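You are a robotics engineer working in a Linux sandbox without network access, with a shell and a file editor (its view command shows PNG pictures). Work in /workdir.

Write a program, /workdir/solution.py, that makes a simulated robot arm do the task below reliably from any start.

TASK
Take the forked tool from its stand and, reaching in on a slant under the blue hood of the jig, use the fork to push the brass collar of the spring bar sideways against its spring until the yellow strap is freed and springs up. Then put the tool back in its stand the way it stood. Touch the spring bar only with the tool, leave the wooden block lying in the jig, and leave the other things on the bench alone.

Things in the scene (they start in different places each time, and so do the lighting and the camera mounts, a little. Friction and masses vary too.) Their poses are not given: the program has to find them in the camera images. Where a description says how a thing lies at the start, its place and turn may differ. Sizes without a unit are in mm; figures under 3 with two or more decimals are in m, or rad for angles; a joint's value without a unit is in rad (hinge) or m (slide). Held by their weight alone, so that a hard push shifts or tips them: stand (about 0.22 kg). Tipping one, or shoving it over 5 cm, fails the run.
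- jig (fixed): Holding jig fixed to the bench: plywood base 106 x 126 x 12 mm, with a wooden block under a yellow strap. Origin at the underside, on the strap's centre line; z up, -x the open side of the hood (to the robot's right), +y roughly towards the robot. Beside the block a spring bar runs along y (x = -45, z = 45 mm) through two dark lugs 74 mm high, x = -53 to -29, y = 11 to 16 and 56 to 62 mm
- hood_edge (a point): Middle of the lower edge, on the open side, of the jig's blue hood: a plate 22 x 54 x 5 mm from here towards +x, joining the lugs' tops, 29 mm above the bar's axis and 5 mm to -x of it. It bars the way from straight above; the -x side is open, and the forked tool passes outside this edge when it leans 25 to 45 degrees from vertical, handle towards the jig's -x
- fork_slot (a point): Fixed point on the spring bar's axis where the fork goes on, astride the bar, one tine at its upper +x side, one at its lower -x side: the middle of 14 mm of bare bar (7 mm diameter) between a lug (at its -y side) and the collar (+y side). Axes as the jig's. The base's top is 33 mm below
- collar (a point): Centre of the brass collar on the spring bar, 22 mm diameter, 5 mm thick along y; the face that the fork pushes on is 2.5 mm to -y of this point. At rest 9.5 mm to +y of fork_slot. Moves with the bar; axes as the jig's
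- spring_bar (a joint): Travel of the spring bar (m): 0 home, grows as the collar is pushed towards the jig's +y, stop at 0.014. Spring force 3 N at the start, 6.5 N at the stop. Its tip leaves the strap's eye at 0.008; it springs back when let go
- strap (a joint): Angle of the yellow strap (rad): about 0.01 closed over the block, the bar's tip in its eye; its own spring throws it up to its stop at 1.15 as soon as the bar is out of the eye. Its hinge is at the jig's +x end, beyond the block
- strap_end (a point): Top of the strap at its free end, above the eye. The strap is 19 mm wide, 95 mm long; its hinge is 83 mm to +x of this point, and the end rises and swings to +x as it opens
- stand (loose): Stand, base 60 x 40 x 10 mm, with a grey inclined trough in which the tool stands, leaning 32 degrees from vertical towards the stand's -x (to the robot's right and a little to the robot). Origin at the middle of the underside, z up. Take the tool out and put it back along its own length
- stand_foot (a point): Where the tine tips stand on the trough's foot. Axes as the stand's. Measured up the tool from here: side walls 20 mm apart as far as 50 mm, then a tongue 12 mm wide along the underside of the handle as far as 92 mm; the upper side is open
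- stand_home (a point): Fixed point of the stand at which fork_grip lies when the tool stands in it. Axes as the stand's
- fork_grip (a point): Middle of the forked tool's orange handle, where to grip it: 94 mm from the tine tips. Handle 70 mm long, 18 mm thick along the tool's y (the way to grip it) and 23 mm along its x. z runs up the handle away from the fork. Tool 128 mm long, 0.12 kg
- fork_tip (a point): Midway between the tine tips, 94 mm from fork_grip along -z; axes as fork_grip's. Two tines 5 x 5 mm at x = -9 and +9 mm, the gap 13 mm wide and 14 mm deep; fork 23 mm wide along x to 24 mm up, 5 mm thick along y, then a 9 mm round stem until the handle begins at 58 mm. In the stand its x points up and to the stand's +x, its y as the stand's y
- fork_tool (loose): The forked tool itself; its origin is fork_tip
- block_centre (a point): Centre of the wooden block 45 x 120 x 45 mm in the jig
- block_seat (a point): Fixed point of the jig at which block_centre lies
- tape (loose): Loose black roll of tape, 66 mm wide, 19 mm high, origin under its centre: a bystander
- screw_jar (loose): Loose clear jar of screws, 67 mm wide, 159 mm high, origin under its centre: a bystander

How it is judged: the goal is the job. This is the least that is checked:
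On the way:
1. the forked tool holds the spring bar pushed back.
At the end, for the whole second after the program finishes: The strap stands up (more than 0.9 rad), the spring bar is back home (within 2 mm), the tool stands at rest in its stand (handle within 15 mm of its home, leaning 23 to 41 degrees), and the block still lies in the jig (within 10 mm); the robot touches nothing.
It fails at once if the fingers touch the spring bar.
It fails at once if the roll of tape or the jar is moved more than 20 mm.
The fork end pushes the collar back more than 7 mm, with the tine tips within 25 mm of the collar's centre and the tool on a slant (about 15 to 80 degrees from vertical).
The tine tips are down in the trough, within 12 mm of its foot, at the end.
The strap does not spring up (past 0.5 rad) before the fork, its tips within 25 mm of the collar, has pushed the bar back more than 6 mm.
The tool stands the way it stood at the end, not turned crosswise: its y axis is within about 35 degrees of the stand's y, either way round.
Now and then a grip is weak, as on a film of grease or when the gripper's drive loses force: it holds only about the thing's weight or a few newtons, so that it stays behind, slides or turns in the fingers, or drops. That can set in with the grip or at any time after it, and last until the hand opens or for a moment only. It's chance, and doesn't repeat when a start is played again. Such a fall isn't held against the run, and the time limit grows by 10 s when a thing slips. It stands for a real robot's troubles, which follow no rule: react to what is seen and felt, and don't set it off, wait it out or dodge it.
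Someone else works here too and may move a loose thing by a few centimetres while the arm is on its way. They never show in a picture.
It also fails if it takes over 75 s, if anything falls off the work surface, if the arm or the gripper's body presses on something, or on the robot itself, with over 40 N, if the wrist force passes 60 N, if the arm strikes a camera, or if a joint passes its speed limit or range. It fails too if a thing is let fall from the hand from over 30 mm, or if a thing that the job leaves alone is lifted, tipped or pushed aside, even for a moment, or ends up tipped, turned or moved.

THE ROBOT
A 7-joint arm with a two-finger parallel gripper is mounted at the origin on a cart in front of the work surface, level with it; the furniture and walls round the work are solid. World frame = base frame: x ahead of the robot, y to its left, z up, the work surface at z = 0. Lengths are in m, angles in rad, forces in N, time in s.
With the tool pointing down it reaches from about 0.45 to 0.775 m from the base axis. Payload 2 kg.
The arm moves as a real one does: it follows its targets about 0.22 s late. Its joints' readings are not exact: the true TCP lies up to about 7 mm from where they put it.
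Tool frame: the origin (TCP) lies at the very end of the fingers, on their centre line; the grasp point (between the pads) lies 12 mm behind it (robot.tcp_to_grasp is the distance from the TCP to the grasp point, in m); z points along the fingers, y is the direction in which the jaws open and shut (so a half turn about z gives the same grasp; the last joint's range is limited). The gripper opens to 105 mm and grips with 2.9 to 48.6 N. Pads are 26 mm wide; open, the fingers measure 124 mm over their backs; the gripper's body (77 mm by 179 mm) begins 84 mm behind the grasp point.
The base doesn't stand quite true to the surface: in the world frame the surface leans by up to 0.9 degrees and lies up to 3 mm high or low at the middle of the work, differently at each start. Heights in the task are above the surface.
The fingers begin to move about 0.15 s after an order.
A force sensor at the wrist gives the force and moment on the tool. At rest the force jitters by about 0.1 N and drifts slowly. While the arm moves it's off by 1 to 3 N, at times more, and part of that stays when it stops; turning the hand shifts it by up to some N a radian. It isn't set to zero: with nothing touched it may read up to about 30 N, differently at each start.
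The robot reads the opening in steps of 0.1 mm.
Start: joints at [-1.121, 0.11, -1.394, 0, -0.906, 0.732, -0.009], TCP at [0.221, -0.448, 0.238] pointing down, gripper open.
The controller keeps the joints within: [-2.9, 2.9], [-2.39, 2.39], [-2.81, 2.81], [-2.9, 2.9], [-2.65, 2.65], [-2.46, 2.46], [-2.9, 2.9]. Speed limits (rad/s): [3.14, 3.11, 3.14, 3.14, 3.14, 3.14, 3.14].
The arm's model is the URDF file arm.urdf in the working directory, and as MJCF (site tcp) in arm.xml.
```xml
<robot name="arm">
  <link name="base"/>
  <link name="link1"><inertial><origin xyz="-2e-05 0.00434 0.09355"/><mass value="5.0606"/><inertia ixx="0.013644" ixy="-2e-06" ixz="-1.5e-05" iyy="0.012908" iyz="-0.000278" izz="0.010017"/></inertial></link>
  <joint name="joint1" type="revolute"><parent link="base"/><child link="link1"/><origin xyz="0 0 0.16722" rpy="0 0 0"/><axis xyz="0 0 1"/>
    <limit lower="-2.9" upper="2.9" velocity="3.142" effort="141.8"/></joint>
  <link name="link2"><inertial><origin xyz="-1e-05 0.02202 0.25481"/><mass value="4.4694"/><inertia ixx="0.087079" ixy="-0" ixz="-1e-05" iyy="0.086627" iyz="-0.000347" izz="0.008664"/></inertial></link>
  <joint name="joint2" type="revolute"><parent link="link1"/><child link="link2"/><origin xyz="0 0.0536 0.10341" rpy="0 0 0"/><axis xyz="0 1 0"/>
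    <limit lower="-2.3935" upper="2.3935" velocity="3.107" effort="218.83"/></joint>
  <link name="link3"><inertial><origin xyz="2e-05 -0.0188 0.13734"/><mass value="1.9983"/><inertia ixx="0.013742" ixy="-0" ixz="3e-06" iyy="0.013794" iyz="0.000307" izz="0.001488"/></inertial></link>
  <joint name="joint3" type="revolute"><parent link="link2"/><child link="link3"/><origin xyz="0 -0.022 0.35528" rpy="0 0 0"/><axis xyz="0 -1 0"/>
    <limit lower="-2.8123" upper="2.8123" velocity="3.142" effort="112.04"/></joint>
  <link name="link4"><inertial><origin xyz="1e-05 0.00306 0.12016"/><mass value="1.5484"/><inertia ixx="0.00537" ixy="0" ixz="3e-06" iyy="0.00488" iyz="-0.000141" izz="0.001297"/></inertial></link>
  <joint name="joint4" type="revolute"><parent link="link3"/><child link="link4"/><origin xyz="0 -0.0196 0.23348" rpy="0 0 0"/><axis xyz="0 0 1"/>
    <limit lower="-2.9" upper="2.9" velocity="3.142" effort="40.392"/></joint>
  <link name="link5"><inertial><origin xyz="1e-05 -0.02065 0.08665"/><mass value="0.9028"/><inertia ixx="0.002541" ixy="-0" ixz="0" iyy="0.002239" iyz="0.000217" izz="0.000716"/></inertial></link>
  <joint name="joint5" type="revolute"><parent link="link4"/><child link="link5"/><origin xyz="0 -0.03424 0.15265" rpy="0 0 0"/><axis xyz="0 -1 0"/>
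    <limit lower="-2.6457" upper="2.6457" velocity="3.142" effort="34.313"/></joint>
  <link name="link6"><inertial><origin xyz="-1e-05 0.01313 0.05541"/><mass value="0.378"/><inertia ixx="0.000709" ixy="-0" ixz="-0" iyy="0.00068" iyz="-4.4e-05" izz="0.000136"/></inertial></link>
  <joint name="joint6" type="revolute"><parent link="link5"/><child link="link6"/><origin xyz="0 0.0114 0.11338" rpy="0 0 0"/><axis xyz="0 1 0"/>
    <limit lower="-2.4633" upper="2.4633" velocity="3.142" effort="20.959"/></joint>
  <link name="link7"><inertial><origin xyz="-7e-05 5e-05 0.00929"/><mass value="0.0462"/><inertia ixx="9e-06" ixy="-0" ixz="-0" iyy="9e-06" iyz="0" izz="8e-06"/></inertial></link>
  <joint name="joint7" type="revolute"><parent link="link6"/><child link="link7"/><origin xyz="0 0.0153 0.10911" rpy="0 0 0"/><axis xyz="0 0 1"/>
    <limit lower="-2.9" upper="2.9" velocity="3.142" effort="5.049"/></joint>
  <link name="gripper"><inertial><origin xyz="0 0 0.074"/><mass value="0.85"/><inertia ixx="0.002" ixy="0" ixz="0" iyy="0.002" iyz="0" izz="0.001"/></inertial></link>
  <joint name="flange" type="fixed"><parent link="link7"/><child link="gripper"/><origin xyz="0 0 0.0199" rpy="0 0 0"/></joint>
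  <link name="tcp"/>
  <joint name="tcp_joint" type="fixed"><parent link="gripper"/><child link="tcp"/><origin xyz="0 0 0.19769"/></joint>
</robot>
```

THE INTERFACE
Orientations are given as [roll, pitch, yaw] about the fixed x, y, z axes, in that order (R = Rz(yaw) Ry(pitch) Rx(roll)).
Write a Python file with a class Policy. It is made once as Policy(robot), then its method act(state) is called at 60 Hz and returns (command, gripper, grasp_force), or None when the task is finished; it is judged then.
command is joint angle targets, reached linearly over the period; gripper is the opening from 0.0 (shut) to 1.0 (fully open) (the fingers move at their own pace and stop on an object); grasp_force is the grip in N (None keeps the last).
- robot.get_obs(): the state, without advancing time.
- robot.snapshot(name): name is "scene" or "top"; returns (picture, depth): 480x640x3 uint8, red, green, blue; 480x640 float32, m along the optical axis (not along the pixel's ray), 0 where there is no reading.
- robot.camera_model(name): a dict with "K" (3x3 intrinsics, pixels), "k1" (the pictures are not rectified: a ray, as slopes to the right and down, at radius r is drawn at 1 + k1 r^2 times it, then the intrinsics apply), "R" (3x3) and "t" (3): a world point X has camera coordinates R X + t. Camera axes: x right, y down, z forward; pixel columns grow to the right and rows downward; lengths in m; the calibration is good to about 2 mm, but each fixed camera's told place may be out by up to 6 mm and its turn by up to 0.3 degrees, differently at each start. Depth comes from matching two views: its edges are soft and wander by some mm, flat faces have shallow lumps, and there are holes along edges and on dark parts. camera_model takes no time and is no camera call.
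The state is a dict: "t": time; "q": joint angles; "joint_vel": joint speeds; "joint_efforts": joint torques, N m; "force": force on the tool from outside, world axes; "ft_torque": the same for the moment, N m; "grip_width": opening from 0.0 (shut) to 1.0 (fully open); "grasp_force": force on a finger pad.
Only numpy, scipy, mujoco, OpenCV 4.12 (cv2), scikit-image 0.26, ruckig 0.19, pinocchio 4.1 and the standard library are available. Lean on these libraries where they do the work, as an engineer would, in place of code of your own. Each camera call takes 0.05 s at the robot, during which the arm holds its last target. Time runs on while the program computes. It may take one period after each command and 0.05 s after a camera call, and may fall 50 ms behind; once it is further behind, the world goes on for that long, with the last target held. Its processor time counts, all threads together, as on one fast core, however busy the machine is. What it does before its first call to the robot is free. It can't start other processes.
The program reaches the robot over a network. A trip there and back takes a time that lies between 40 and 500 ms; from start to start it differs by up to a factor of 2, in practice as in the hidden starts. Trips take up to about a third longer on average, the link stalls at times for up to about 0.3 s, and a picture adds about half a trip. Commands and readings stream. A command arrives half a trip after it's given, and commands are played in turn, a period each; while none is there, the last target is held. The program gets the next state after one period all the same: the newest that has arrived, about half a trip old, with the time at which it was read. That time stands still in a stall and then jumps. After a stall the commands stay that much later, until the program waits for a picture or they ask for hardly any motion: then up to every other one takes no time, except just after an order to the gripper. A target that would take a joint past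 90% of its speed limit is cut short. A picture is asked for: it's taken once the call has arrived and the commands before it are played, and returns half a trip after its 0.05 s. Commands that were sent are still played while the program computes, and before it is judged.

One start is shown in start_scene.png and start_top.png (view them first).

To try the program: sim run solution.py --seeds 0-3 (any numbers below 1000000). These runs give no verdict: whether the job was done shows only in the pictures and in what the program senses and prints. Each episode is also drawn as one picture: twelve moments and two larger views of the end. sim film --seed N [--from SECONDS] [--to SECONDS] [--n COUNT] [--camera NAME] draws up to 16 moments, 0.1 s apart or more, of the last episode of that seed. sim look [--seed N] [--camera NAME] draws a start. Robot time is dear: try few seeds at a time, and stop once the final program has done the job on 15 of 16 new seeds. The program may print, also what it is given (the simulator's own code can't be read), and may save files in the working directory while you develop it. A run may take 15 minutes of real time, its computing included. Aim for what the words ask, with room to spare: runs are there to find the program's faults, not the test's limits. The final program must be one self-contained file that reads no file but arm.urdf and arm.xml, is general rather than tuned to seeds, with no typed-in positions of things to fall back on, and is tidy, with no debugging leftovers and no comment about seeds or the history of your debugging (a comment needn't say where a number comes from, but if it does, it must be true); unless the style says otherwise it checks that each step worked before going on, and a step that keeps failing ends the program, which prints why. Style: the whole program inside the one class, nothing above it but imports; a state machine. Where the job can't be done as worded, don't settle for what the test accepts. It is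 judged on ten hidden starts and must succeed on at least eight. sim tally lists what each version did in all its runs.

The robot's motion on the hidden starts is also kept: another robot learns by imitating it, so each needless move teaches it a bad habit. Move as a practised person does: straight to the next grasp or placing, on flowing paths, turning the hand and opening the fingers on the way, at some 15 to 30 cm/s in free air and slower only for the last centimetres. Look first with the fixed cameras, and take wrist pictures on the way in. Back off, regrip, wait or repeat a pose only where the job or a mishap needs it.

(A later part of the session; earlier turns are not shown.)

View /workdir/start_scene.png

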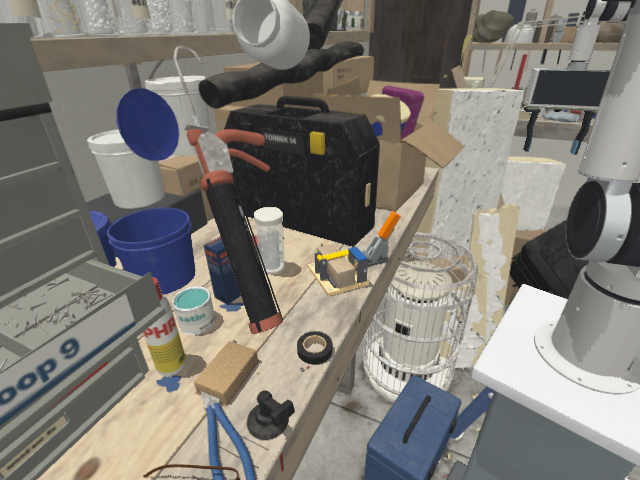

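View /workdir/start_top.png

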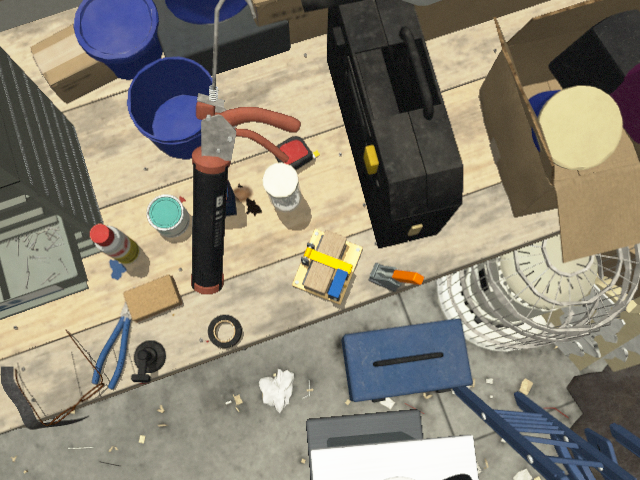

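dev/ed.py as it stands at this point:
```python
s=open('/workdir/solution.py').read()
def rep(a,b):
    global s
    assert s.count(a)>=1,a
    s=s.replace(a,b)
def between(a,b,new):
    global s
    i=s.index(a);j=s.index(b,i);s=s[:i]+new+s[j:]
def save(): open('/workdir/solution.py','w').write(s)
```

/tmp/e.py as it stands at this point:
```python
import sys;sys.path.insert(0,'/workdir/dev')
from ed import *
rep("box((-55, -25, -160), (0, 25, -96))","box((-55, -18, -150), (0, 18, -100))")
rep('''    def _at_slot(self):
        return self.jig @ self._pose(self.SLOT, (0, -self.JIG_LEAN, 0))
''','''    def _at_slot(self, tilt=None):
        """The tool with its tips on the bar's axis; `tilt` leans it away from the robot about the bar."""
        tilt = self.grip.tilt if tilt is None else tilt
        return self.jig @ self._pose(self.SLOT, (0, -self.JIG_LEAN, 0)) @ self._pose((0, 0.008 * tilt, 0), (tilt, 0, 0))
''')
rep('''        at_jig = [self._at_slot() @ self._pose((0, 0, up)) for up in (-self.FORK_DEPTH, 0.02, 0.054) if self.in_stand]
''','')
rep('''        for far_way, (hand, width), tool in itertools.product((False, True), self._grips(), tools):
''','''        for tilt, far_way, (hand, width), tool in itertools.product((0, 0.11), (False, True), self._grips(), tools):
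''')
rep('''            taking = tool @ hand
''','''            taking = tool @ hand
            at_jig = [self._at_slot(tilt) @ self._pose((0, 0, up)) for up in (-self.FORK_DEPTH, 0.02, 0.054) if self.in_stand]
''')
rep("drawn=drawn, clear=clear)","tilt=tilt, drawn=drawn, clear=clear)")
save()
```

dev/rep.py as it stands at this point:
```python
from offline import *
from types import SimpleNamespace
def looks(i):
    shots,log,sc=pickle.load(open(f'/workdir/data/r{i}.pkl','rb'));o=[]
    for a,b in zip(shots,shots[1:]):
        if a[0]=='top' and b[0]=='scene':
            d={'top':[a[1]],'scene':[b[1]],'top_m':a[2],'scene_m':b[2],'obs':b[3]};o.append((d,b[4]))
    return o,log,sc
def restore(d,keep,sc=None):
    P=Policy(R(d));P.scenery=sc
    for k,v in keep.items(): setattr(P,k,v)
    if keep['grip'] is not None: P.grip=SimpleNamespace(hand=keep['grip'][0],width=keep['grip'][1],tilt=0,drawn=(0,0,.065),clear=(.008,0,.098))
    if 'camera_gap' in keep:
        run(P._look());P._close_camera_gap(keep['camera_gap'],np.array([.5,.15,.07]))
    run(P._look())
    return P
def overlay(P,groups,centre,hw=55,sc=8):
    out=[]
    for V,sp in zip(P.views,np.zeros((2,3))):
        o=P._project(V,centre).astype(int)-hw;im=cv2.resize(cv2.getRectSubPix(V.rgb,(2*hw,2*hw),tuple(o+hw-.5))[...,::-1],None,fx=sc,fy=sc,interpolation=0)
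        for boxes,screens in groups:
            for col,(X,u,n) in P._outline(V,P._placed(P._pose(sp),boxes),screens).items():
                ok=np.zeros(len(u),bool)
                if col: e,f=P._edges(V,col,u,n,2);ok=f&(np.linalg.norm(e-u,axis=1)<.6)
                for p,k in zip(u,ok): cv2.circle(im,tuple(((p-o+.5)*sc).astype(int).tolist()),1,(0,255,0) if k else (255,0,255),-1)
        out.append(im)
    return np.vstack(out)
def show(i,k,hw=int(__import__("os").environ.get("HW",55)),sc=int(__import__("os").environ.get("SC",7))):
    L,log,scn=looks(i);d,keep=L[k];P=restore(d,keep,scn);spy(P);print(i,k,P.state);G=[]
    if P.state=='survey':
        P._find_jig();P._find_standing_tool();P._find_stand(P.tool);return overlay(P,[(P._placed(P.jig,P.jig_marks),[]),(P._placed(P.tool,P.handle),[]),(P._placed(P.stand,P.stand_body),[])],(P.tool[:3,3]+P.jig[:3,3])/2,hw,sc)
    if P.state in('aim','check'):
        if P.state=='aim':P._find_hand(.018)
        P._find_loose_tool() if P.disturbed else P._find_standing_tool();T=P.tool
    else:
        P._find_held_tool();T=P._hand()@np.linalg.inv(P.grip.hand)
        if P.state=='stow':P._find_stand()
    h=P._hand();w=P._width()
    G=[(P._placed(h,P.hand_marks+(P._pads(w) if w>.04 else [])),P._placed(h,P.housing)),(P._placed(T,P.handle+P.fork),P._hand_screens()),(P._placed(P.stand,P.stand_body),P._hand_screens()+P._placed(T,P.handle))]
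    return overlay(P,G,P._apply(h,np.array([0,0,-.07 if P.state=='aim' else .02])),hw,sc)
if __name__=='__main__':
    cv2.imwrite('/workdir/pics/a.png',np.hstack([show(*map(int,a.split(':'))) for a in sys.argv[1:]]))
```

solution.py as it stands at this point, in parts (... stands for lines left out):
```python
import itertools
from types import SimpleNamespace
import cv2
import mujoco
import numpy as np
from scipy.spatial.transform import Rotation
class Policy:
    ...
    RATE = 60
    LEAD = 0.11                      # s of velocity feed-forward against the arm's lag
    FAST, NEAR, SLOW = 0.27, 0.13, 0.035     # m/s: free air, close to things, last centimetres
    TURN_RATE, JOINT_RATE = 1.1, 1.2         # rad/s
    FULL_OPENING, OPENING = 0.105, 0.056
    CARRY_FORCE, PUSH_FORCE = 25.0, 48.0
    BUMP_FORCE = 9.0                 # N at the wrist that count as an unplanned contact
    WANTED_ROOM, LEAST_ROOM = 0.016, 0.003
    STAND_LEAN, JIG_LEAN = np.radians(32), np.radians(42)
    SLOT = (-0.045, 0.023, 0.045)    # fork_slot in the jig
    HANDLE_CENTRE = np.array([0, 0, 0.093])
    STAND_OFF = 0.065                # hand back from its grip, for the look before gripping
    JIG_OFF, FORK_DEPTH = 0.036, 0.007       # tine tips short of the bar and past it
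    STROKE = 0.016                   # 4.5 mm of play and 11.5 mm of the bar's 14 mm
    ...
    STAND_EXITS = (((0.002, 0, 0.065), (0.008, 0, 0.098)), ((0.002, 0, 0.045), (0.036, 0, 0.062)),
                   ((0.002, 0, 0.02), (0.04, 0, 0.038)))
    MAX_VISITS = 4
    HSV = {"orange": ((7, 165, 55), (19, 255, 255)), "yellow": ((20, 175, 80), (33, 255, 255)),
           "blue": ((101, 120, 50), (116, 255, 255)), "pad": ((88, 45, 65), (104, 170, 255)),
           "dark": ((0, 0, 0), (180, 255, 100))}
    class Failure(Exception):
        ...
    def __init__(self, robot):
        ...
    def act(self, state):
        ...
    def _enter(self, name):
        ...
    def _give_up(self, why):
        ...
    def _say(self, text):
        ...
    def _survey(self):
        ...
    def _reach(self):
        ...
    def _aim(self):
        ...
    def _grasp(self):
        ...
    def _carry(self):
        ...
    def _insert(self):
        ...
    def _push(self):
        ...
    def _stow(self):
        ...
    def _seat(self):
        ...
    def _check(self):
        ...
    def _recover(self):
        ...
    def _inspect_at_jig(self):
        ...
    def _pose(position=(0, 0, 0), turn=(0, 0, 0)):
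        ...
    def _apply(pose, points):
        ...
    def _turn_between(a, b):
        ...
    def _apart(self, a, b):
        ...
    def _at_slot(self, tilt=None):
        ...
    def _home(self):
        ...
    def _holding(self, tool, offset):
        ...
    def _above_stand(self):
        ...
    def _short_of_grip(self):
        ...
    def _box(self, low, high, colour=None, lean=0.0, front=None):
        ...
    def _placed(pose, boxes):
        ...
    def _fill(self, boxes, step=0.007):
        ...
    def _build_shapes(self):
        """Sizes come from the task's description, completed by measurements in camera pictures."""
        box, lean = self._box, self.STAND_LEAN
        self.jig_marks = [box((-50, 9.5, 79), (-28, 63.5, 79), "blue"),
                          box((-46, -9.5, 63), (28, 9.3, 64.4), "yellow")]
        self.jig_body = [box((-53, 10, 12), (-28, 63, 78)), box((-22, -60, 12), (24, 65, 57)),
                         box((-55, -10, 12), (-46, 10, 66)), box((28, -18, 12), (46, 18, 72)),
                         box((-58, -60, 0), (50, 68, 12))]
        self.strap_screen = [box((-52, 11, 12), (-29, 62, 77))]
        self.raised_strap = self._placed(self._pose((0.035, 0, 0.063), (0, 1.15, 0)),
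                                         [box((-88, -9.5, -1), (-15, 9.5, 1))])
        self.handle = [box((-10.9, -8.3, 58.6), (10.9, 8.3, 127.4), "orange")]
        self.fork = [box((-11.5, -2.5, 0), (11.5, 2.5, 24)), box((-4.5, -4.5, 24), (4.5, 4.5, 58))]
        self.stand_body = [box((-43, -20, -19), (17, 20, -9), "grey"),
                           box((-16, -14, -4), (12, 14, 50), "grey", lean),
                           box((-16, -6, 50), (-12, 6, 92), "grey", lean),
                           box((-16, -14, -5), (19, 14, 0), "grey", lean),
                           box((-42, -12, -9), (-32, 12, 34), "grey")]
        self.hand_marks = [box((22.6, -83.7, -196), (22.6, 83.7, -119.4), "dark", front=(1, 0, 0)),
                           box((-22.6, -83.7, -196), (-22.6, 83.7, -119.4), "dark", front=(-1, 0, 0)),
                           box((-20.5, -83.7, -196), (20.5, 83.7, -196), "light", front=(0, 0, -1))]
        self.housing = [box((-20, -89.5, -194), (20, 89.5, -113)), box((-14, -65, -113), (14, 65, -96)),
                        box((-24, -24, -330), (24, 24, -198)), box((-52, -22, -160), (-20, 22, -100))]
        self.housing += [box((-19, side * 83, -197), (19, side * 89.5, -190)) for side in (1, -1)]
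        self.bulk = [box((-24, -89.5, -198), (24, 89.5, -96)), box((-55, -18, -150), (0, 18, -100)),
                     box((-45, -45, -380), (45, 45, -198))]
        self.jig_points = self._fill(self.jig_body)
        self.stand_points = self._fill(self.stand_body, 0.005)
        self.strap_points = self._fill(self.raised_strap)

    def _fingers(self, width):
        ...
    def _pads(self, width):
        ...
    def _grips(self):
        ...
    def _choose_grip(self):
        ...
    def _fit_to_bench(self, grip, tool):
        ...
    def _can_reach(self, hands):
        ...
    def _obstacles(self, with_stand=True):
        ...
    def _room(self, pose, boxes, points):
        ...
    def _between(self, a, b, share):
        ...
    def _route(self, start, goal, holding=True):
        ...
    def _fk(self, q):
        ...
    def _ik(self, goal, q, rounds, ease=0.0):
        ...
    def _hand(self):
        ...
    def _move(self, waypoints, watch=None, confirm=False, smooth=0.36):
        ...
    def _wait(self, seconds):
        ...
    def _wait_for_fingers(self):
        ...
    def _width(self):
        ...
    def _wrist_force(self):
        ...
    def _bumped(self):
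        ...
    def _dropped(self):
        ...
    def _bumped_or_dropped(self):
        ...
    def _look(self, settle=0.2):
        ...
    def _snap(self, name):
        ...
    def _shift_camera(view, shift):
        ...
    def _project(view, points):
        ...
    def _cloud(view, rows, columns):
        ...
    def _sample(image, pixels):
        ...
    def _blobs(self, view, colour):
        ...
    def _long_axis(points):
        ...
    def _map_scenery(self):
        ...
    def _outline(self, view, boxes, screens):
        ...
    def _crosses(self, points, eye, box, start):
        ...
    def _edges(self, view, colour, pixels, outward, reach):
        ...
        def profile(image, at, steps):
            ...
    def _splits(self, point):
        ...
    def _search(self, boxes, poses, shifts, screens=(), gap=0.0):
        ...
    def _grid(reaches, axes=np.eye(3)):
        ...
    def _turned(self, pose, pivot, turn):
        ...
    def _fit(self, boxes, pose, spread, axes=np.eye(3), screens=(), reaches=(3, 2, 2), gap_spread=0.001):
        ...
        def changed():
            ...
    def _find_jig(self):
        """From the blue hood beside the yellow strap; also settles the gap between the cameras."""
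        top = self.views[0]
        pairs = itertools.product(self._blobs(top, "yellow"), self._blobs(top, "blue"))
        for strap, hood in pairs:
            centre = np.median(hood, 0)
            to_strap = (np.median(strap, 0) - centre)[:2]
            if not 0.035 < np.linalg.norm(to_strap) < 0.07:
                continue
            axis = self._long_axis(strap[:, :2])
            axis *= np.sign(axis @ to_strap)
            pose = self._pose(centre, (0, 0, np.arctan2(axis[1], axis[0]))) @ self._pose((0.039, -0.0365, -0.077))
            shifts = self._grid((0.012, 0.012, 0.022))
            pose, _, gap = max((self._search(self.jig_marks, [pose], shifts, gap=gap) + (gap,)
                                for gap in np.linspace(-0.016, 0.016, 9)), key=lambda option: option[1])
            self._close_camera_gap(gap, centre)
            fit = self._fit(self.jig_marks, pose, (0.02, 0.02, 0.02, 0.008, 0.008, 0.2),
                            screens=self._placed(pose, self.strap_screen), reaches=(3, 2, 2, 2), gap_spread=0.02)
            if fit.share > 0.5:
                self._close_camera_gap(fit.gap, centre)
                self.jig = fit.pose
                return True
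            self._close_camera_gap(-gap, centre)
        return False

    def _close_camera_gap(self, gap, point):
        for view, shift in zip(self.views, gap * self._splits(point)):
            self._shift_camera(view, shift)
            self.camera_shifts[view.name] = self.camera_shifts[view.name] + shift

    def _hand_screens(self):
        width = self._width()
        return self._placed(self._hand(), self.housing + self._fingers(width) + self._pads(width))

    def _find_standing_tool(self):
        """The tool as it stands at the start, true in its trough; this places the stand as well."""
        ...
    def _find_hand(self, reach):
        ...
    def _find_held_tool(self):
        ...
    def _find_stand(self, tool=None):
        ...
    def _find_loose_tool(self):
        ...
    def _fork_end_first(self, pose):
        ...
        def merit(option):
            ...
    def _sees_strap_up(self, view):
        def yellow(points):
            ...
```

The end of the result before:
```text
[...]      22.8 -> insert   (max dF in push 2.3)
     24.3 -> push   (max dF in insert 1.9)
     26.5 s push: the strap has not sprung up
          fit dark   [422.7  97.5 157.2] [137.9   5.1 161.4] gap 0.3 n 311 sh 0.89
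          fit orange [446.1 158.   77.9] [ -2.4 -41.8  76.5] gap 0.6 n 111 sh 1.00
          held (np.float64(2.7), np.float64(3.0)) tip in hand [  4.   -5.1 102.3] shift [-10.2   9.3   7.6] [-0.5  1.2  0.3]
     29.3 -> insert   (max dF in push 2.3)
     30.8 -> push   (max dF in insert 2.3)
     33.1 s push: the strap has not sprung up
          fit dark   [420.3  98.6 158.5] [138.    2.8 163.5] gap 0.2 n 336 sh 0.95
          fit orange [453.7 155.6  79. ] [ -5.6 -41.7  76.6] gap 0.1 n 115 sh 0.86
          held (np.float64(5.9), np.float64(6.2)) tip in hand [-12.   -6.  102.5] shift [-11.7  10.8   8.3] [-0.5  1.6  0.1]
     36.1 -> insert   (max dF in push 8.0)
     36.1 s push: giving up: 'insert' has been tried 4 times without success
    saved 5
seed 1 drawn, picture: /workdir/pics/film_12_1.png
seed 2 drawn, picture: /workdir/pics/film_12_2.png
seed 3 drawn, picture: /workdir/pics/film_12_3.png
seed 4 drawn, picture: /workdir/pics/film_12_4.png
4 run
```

```bash
cd /workdir; cat > dev/push.py <<'E'
from rep import *
def trace(i,every=5):
    L,log,_=looks(i);P=restore(*L[1]);J=P.jig;k0=None;prev=None
    for k,(st,q,op,state,h,dF) in enumerate(log):
        if state=='push' and prev!='push': k0=k;p0=P._fk(q)[:3,3];print('run',i,'push');o=[]
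        if k0 is not None and k-k0<90 and (k-k0)%every==0: print('(%.1f %.1f|%.0f)'%((P._fk(st['q'])[:3,3]-p0)@J[:3,1]*1e3,-dF@J[:3,1],st['grasp_force']),end='')
        if k0 is not None and k-k0==90:print()
        prev=state
    print('  grip:',' '.join('%s:%.0f/%.1f'%(l[3][0],l[0]['grasp_force'],l[0]['grip_width']*105) for l in log[200:900:22]))
for a in sys.argv[1:]: trace(int(a))
E
python3 dev/push.py 1 2 3 4 5; python3 dev/rep.py 5:2 5:3 5:5 >/dev/null
```

View /workdir/pics/a.png

```text
run 1 push
(0.2 0.1|25)(0.1 -0.1|25)(-0.1 -0.1|25)(-0.1 -0.4|48)(-0.1 -0.1|48)(0.0 0.1|48)(0.9 -0.3|48)(3.3 1.0|48)(4.3 2.5|48)(6.1 4.0|48)(8.3 4.3|48)(12.2 4.7|48)(13.9 5.3|48)(15.0 5.1|48)(15.0 5.1|48)(15.0 5.1|48)(15.0 5.3|48)(15.0 5.2|48)
  grip: g:0/56.0 g:0/56.0 g:0/37.2 c:25/23.0 c:25/23.0 c:25/23.0 c:25/23.0 i:25/23.0 i:25/23.0 i:25/23.0 i:25/23.0 p:25/23.0 p:48/22.9 p:48/22.8 s:48/22.8 s:48/22.8 s:48/22.8 s:48/22.8 s:25/22.9 s:25/22.9 s:25/22.9 s:25/22.9 s:25/22.9 s:25/22.9 s:0/44.5 s:0/56.0 c:0/56.0
run 2 push
(0.1 -0.3|24)(0.0 -0.2|24)(-0.1 -0.2|24)(-0.2 -0.2|47)(-0.1 -0.0|47)(-0.0 0.0|47)(0.4 0.2|47)(2.1 1.8|47)(3.4 3.4|47)(5.3 3.9|47)(8.0 4.1|47)(11.0 5.0|48)(12.6 5.3|48)(14.2 5.6|48)(14.2 5.8|48)(14.2 5.8|48)(14.2 5.6|48)(14.2 5.6|48)
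  grip: g:0/56.0 g:0/56.0 g:0/34.3 c:24/23.4 c:24/23.3 c:24/23.3 c:24/23.3 i:24/23.3 i:24/23.3 i:24/23.3 i:24/23.3 p:24/23.3 p:47/23.0 p:47/22.9 s:48/22.8 s:48/22.8 s:48/22.8 s:48/22.8 s:48/22.8 s:25/22.9 s:25/22.9 s:25/22.9 s:25/22.9 s:25/22.9 s:0/39.0 s:0/56.0 c:0/56.0
run 3 push
(0.2 -0.8|25)(0.2 -0.2|25)(0.0 -0.4|25)(-0.1 -0.5|25)(-0.1 -0.7|48)(-0.0 -0.5|48)(0.9 0.2|48)(2.9 -0.1|48)(3.8 0.2|48)(5.0 2.8|48)(8.1 3.4|48)(10.7 4.3|48)(12.4 4.6|48)(14.6 4.9|48)(14.6 5.2|48)(14.6 5.0|48)(14.6 5.0|48)(14.6 5.0|48)
  grip: g:0/54.1 c:25/22.9 c:25/22.9 c:25/22.9 c:25/22.9 c:25/22.9 c:25/22.9 i:25/22.9 i:25/22.9 i:25/22.9 i:25/22.9 p:25/22.9 p:48/22.8 p:48/22.8 p:48/22.8 p:48/22.8 s:48/22.8 s:48/22.8 s:48/22.8 s:48/22.8 s:48/22.8 s:48/22.8 s:25/22.9 s:25/22.9 s:25/22.9 s:25/22.9 s:25/22.9 s:0/32.3 s:0/56.0 c:0/56.0
run 4 push
(0.2 -0.8|25)(0.2 -0.4|25)(0.0 -0.2|25)(-0.1 -0.1|48)(-0.1 -0.3|48)(0.2 -0.2|48)(1.6 0.3|48)(3.7 0.6|48)(4.7 3.3|48)(6.8 4.0|48)(10.0 4.2|48)(12.3 5.2|48)(13.2 4.6|48)(13.9 4.8|48)(13.9 4.9|48)(13.9 5.0|48)(13.9 4.7|48)(13.9 5.0|48)
  grip: g:0/56.0 c:25/18.0 c:5/18.0 c:25/17.9 c:25/17.9 c:25/17.9 c:25/17.9 i:25/17.9 i:25/17.9 i:25/17.9 p:25/17.9 p:48/17.7 p:48/17.7 s:48/17.7 s:48/17.7 s:48/17.7 s:48/17.7 s:48/17.7 s:48/17.7 s:25/17.9 s:25/17.9 s:25/17.9 s:25/17.9 s:25/17.9 s:0/38.1 s:0/56.0 c:0/56.0
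run 5 push
(0.2 0.0|25)(0.2 0.1|25)(0.0 -0.1|25)(-0.1 -0.0|25)(-0.1 0.1|48)(-0.1 -0.1|48)(-0.1 -0.2|48)(0.6 0.3|48)(3.4 0.3|48)(6.1 1.3|48)(9.1 0.8|48)(10.6 1.0|48)(13.7 0.2|48)(15.9 0.5|48)(15.9 0.7|48)(15.9 0.6|48)(15.9 0.6|48)(15.9 0.6|48)
run 5 push
(0.2 0.4|25)(0.2 0.5|25)(0.1 0.3|25)(-0.1 0.2|25)(-0.1 0.4|25)(-0.1 0.3|48)(-0.1 0.3|48)(-0.1 0.4|48)(2.1 0.7|48)(3.8 0.1|48)(5.3 1.3|48)(8.8 -0.2|48)(11.6 -0.2|48)(15.7 0.9|48)(15.8 0.7|48)(15.8 0.4|48)(15.8 0.6|48)(15.8 0.8|48)
run 5 push
(0.2 -0.4|25)(0.2 -0.2|25)(0.0 -0.4|25)(-0.1 -0.4|25)(-0.1 -0.6|48)(-0.0 -0.4|48)(0.5 0.2|48)(2.0 -0.6|48)(3.4 -0.4|48)(4.5 0.1|48)(7.6 0.7|48)(11.4 0.5|48)(13.6 -0.1|48)(15.9 0.6|48)(16.0 0.4|48)(16.0 0.3|48)(16.0 0.3|48)(16.0 0.3|48)
run 5 push
(0.3 -0.4|25)(0.2 -0.2|25)(0.1 -0.3|25)(-0.1 -0.2|25)(-0.1 0.0|48)(-0.1 -0.1|48)(-0.0 -0.1|48)(1.1 -0.3|48)(3.7 -0.2|48)(5.9 0.5|48)(9.7 -0.3|48)(11.6 0.1|48)(13.6 -0.1|48)(16.0 0.1|48)(16.0 0.2|48)(16.1 0.2|48)(16.1 0.4|48)(16.1 0.4|48)
  grip: g:0/56.0 g:0/56.0 g:0/38.6 c:25/22.9 c:25/22.9 c:25/22.9 c:25/22.9 i:25/22.9 i:25/22.9 i:25/22.9 i:25/22.9 i:25/22.9 p:48/22.8 p:48/22.8 p:48/22.8 p:48/22.8 p:48/22.8 p:48/22.8 p:48/22.8 p:48/22.8 i:25/22.9 i:25/22.9 i:25/22.9 i:25/22.9 p:25/22.9 p:48/22.8 p:48/22.8 p:48/22.8 p:48/22.8 p:48/22.8 p:48/22.8 p:48/22.8
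```

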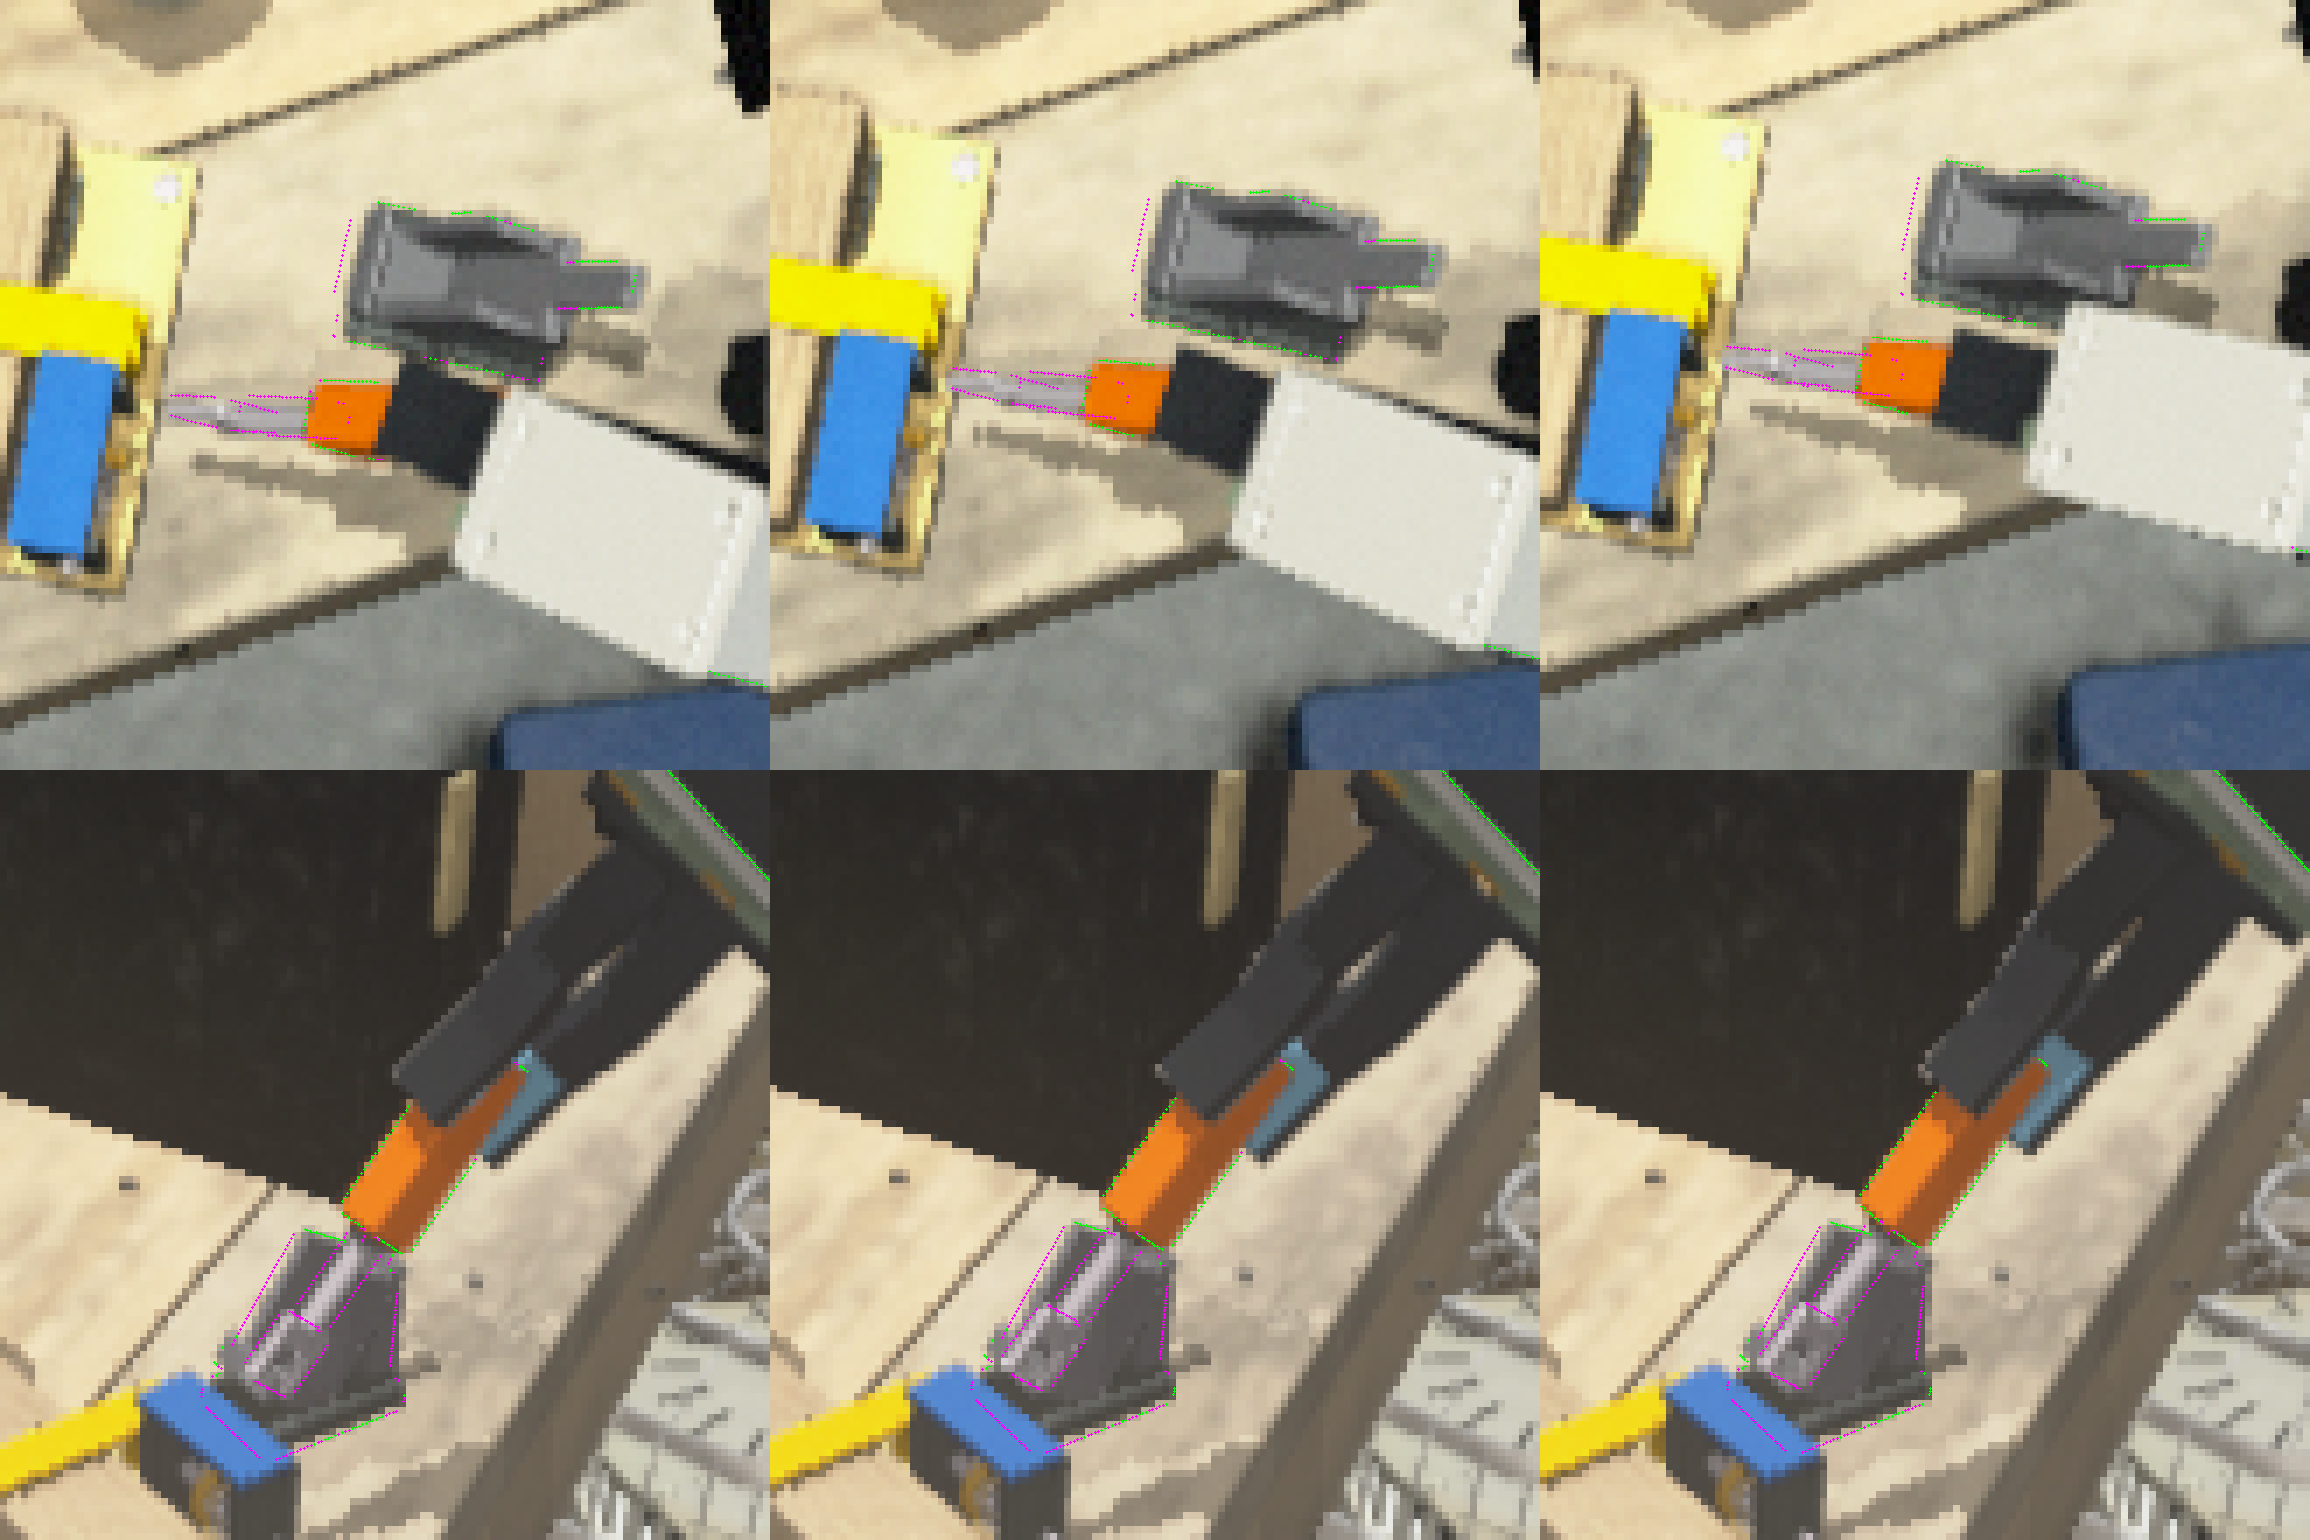

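```bash
cd /workdir; cat > dev/rng.py <<'E'
from rep import *
for i in (1,2,3,4,5):
    L,log,sc=looks(i);P=restore(*L[1]);o=[]
    P0=restore(*L[0]);P0._find_jig()
    for V in P0.views:
        r=[]
        for pts in([(x,y,.079) for x in(-.042,-.036) for y in np.linspace(.022,.052,8)],[(x,y,.057) for x in(-.008,0,.008) for y in np.r_[.025:.05:5j]]):
            X=P0._apply(P0.jig,np.array(pts));r.append(np.median(P0._sample(V.depth,P0._project(V,X)[None])[0]-(X@V.R[2]+V.t[2]))*1e3)
        o.append(np.round(r,1))
    print('run',i,'depth-pred top',o[0],'scene',o[1])
    for k in range(1,min(4,len(L))):
        P=restore(*L[k]);P._find_hand(.018);h=P._hand();w=P._width();line=''
        for V in P.views:
            for col,(X,u,n) in P._outline(V,P._placed(h,P.hand_marks+(P._pads(w) if w>.04 else [])),P._placed(h,P.housing)).items():
                e,f=P._edges(V,col,u,n,2);r=((e-u)*n).sum(1);f&=abs(r)<1.2
                if f.sum()>10:
                    c=np.linalg.lstsq(np.c_[n,np.ones(len(n))][f],r[f],rcond=.05)[0];line+=' %s/%s %s'%(V.name,col,c)
        if k>1:
            P._find_held_tool();line+=' handle in hand %s'%(P._apply(np.linalg.inv(P.grip.hand),np.array([0,0,.085]))*1e3)
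        print('   ',k,line)
E
python3 dev/rng.py; HW=40 SC=9 python3 dev/rep.py 2:1 5:1 3:1 >/dev/null
```

```text
run 1 depth-pred top [-3.5 -5.3] scene [-8.  -7.3]
    1  top/light [ 0.17 -0.25 -0.46] scene/dark [0.1  0.01 0.04] scene/pad [-0.14  0.22  0.11]
    2  top/light [-0.19  0.34 -0.59] scene/dark [-0.04 -0.02 -0.03] handle in hand [ 6.05 -5.15 12.53]
    3  top/light [ 0.22 -0.32 -0.57] scene/dark [0.08 0.   0.07] handle in hand [ 4.43 -1.64 14.12]
run 2 depth-pred top [-15.4 -19. ] scene [-13.1 -11.2]
    1  top/light [ 0.11 -0.24 -0.31] scene/dark [ 0.07 -0.11  0.2 ] scene/pad [-0.2   0.32  0.06]
    2  top/light [ 0.05 -0.13 -0.32] scene/dark [ 0.01 -0.12  0.14] handle in hand [ 6.22 -3.83 13.37]
    3  top/light [ 0.07 -0.17 -0.4 ] scene/dark [-0.06 -0.1   0.1 ] handle in hand [ 7.89 -2.18 13.45]
run 3 depth-pred top [6.5 4.5] scene [8.7 6.8]
    1  top/light [-0.24  0.3  -0.53] scene/dark [ 0.02 -0.27 -0.24] scene/pad [ 0.24 -0.32  0.05]
    2  top/light [-0.13  0.56 -0.43] scene/dark [-0.28  0.04 -0.21] handle in hand [ 0.63 -1.2  14.91]
    3  top/light [-0.21  0.25 -0.42] scene/dark [-0.1  -0.02 -0.19] handle in hand [ 7.42 -0.61 15.36]
run 4 depth-pred top [-0.4 -6.3] scene [-4.  -8.5]
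    1  top/dark [ 0.29 -0.07  0.22] top/light [-0.65 -0.37 -0.22] top/pad [-0.35 -0.21  0.02] scene/dark [ 0.15  0.04 -0.01] scene/pad [-0.17  0.15  0.31]
    2  top/dark [ 0.15 -0.28  0.21] top/light [-0.64 -0.13 -0.22] scene/dark [0.31 0.04 0.06] handle in hand [-2.14 -0.06 -0.97]
    3  top/dark [ 0.25 -0.24  0.19] top/light [-0.71 -0.39 -0.19] scene/dark [ 0.48  0.06 -0.05] handle in hand [-1.46 -0.37 -1.61]
run 5 depth-pred top [14.  13.2] scene [2. 4.]
    1  top/light [-0.   -0.01 -0.42] scene/dark [-0.27  0.01 -0.17] scene/pad [ 0.1  -0.04 -0.12]
    2  top/light [-0.08  0.28 -0.32] scene/dark [-0.2  -0.04 -0.13] handle in hand [ 3.69 -4.35 14.71]
    3  top/light [-0.1   0.36 -0.37] scene/dark [-0.21 -0.06 -0.13] handle in hand [ 1.32 -4.22 15.79]
```

```bash
cd /workdir; cat > /tmp/e.py <<'E'
import sys;sys.path.insert(0,'/workdir/dev')
from ed import *
between("            self._close_camera_gap(gap, centre)\n","    def _hand_screens",'''            self._correct_cameras(gap * self._splits(centre))
            for _ in range(2):
                fit = self._fit(self.jig_marks, pose, (0.02, 0.02, 0.02, 0.008, 0.008, 0.2),
                                screens=self._placed(pose, self.strap_screen), gap_spread=0.02)
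                if fit.share < 0.5:
                    break
                pose = fit.pose
                self._correct_cameras(fit.gap * self._splits(centre) + [self._range_error(v, pose) for v in self.views])
            else:
                self.jig = pose
                return True
            self._correct_cameras([-self.camera_shifts[view.name] for view in self.views])
        return False

    def _range_error(self, view, jig):
        """How much further from a camera than calibrated its depth puts the tops of hood and block."""
        points = self._apply(jig, np.array([(x, y, z) for x, z in ((-0.042, 0.079), (-0.036, 0.079), (-0.006, 0.057), (0.006, 0.057))
                                            for y in np.linspace(0.022, 0.052, 8)]))
        errors = self._sample(view.depth, self._project(view, points)[None])[0] - (points @ view.R[2] + view.t[2])
        errors = errors[np.abs(errors) < 0.03]
        ray = points.mean(0) - view.eye
        return ray / (ray @ view.R[2]) * (np.median(errors) if len(errors) > 8 else 0.0)

    def _correct_cameras(self, shifts):
        for view, shift in zip(self.views, shifts):
            self._shift_camera(view, shift)
            self.camera_shifts[view.name] = self.camera_shifts[view.name] + shift

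''')
rep("box((-20.5, -83.7, -196), (20.5, 83.7, -196)","box((-19.8, -83.7, -196), (19.8, 83.7, -196)")
save()
s=open('/workdir/dev/rep.py').read()
s=s.replace("""    if 'camera_gap' in keep:
        run(P._look());P._close_camera_gap(keep['camera_gap'],np.array([.5,.15,.07]))
""","""    if 'first' in keep:
        P.camera_shifts=dict(keep['first'].camera_shifts);P.jig=keep['first'].jig
    else: P.camera_shifts={'top':np.zeros(3),'scene':np.zeros(3)}
""").replace("    return o,log,sc","""    P=restore(*o[0]);P._find_jig();P._find_standing_tool()
    for d,k in o[1:]: k['first']=P
    return o,log,sc""")
open('/workdir/dev/rep.py','w').write(s)
E
python3 /tmp/e.py; python3 dev/rng.py
```

```text
run 1 depth-pred top [ 0.6 -1.2] scene [-0.   0.2]
    1  top/light [-0.01  0.02 -0.01] scene/dark [-0.06  0.   -0.05] scene/pad [-0.08  0.14  0.12]
    2  top/light [-0.05  0.09 -0.18] scene/dark [-0.13  0.01 -0.16] handle in hand [ 7.72 -3.18 11.41]
    3  top/light [-0.07  0.09 -0.14] scene/dark [-0.01 -0.01  0.01] handle in hand [ 8.18 -1.01 12.52]
run 2 depth-pred top [ 1.8 -1.8] scene [-0.2  0.9]
    1  top/light [ 0.   -0.01 -0.03] scene/dark [-0.12 -0.04  0.01] scene/pad [-0.    0.06 -0.01]
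    2  top/light [-0.01  0.04 -0.04] scene/dark [-0.12 -0.05 -0.04] handle in hand [10.45 -2.09 10.79]
    3  top/light [-0.05  0.1  -0.1 ] scene/dark [-0.12 -0.07 -0.08] handle in hand [13.55 -0.72 10.81]
run 3 depth-pred top [ 1.6 -0.1] scene [ 0.8 -0.3]
    1  top/light [-0.22  0.27 -0.23] scene/dark [ 0.12  0.26 -0.21] scene/pad [-0.02 -0.    0.03]
    2  top/light [-0.05  0.24  0.01] scene/dark [-0.2   0.01 -0.12] handle in hand [ 2.38 -1.24 17.13]
    3  top/light [-0.03  0.04  0.02] scene/dark [-0.06  0.   -0.09] handle in hand [ 6.06 -0.59 17.27]
run 4 depth-pred top [ 2.1 -3.9] scene [ 3.  -1.8]
    1  top/dark [0.58 0.23 0.29] top/light [-0.29 -0.16 -0.01] top/pad [-0.39 -0.09  0.04] scene/dark [-0.02  0.03 -0.13] scene/pad [-0.34 -0.23  0.29]
    2  top/dark [ 0.37 -0.07  0.29] top/light [-0.41 -0.08 -0.08] scene/dark [ 0.2  -0.09 -0.09] handle in hand [-0.87 -0.32 -2.07]
    3  top/dark [ 0.48 -0.06  0.35] top/light [-0.49 -0.27 -0.1 ] scene/dark [ 0.18  0.02 -0.17] handle in hand [ 0.4  -0.45 -2.54]
run 5 depth-pred top [ 0.8 -0.7] scene [-0.9  1.2]
    1  top/light [-0.06  0.22  0.2 ] scene/dark [-0.17 -0.06 -0.09] scene/pad [ 0.01  0.01 -0.1 ]
    2  top/light [-0.05  0.22  0.27] scene/dark [-0.22 -0.02 -0.08] handle in hand [ 2.27 -5.1  15.25]
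    3  scene/dark [-0.07 -0.08  0.02] handle in hand [ 0.43 -5.49 16.33]
```

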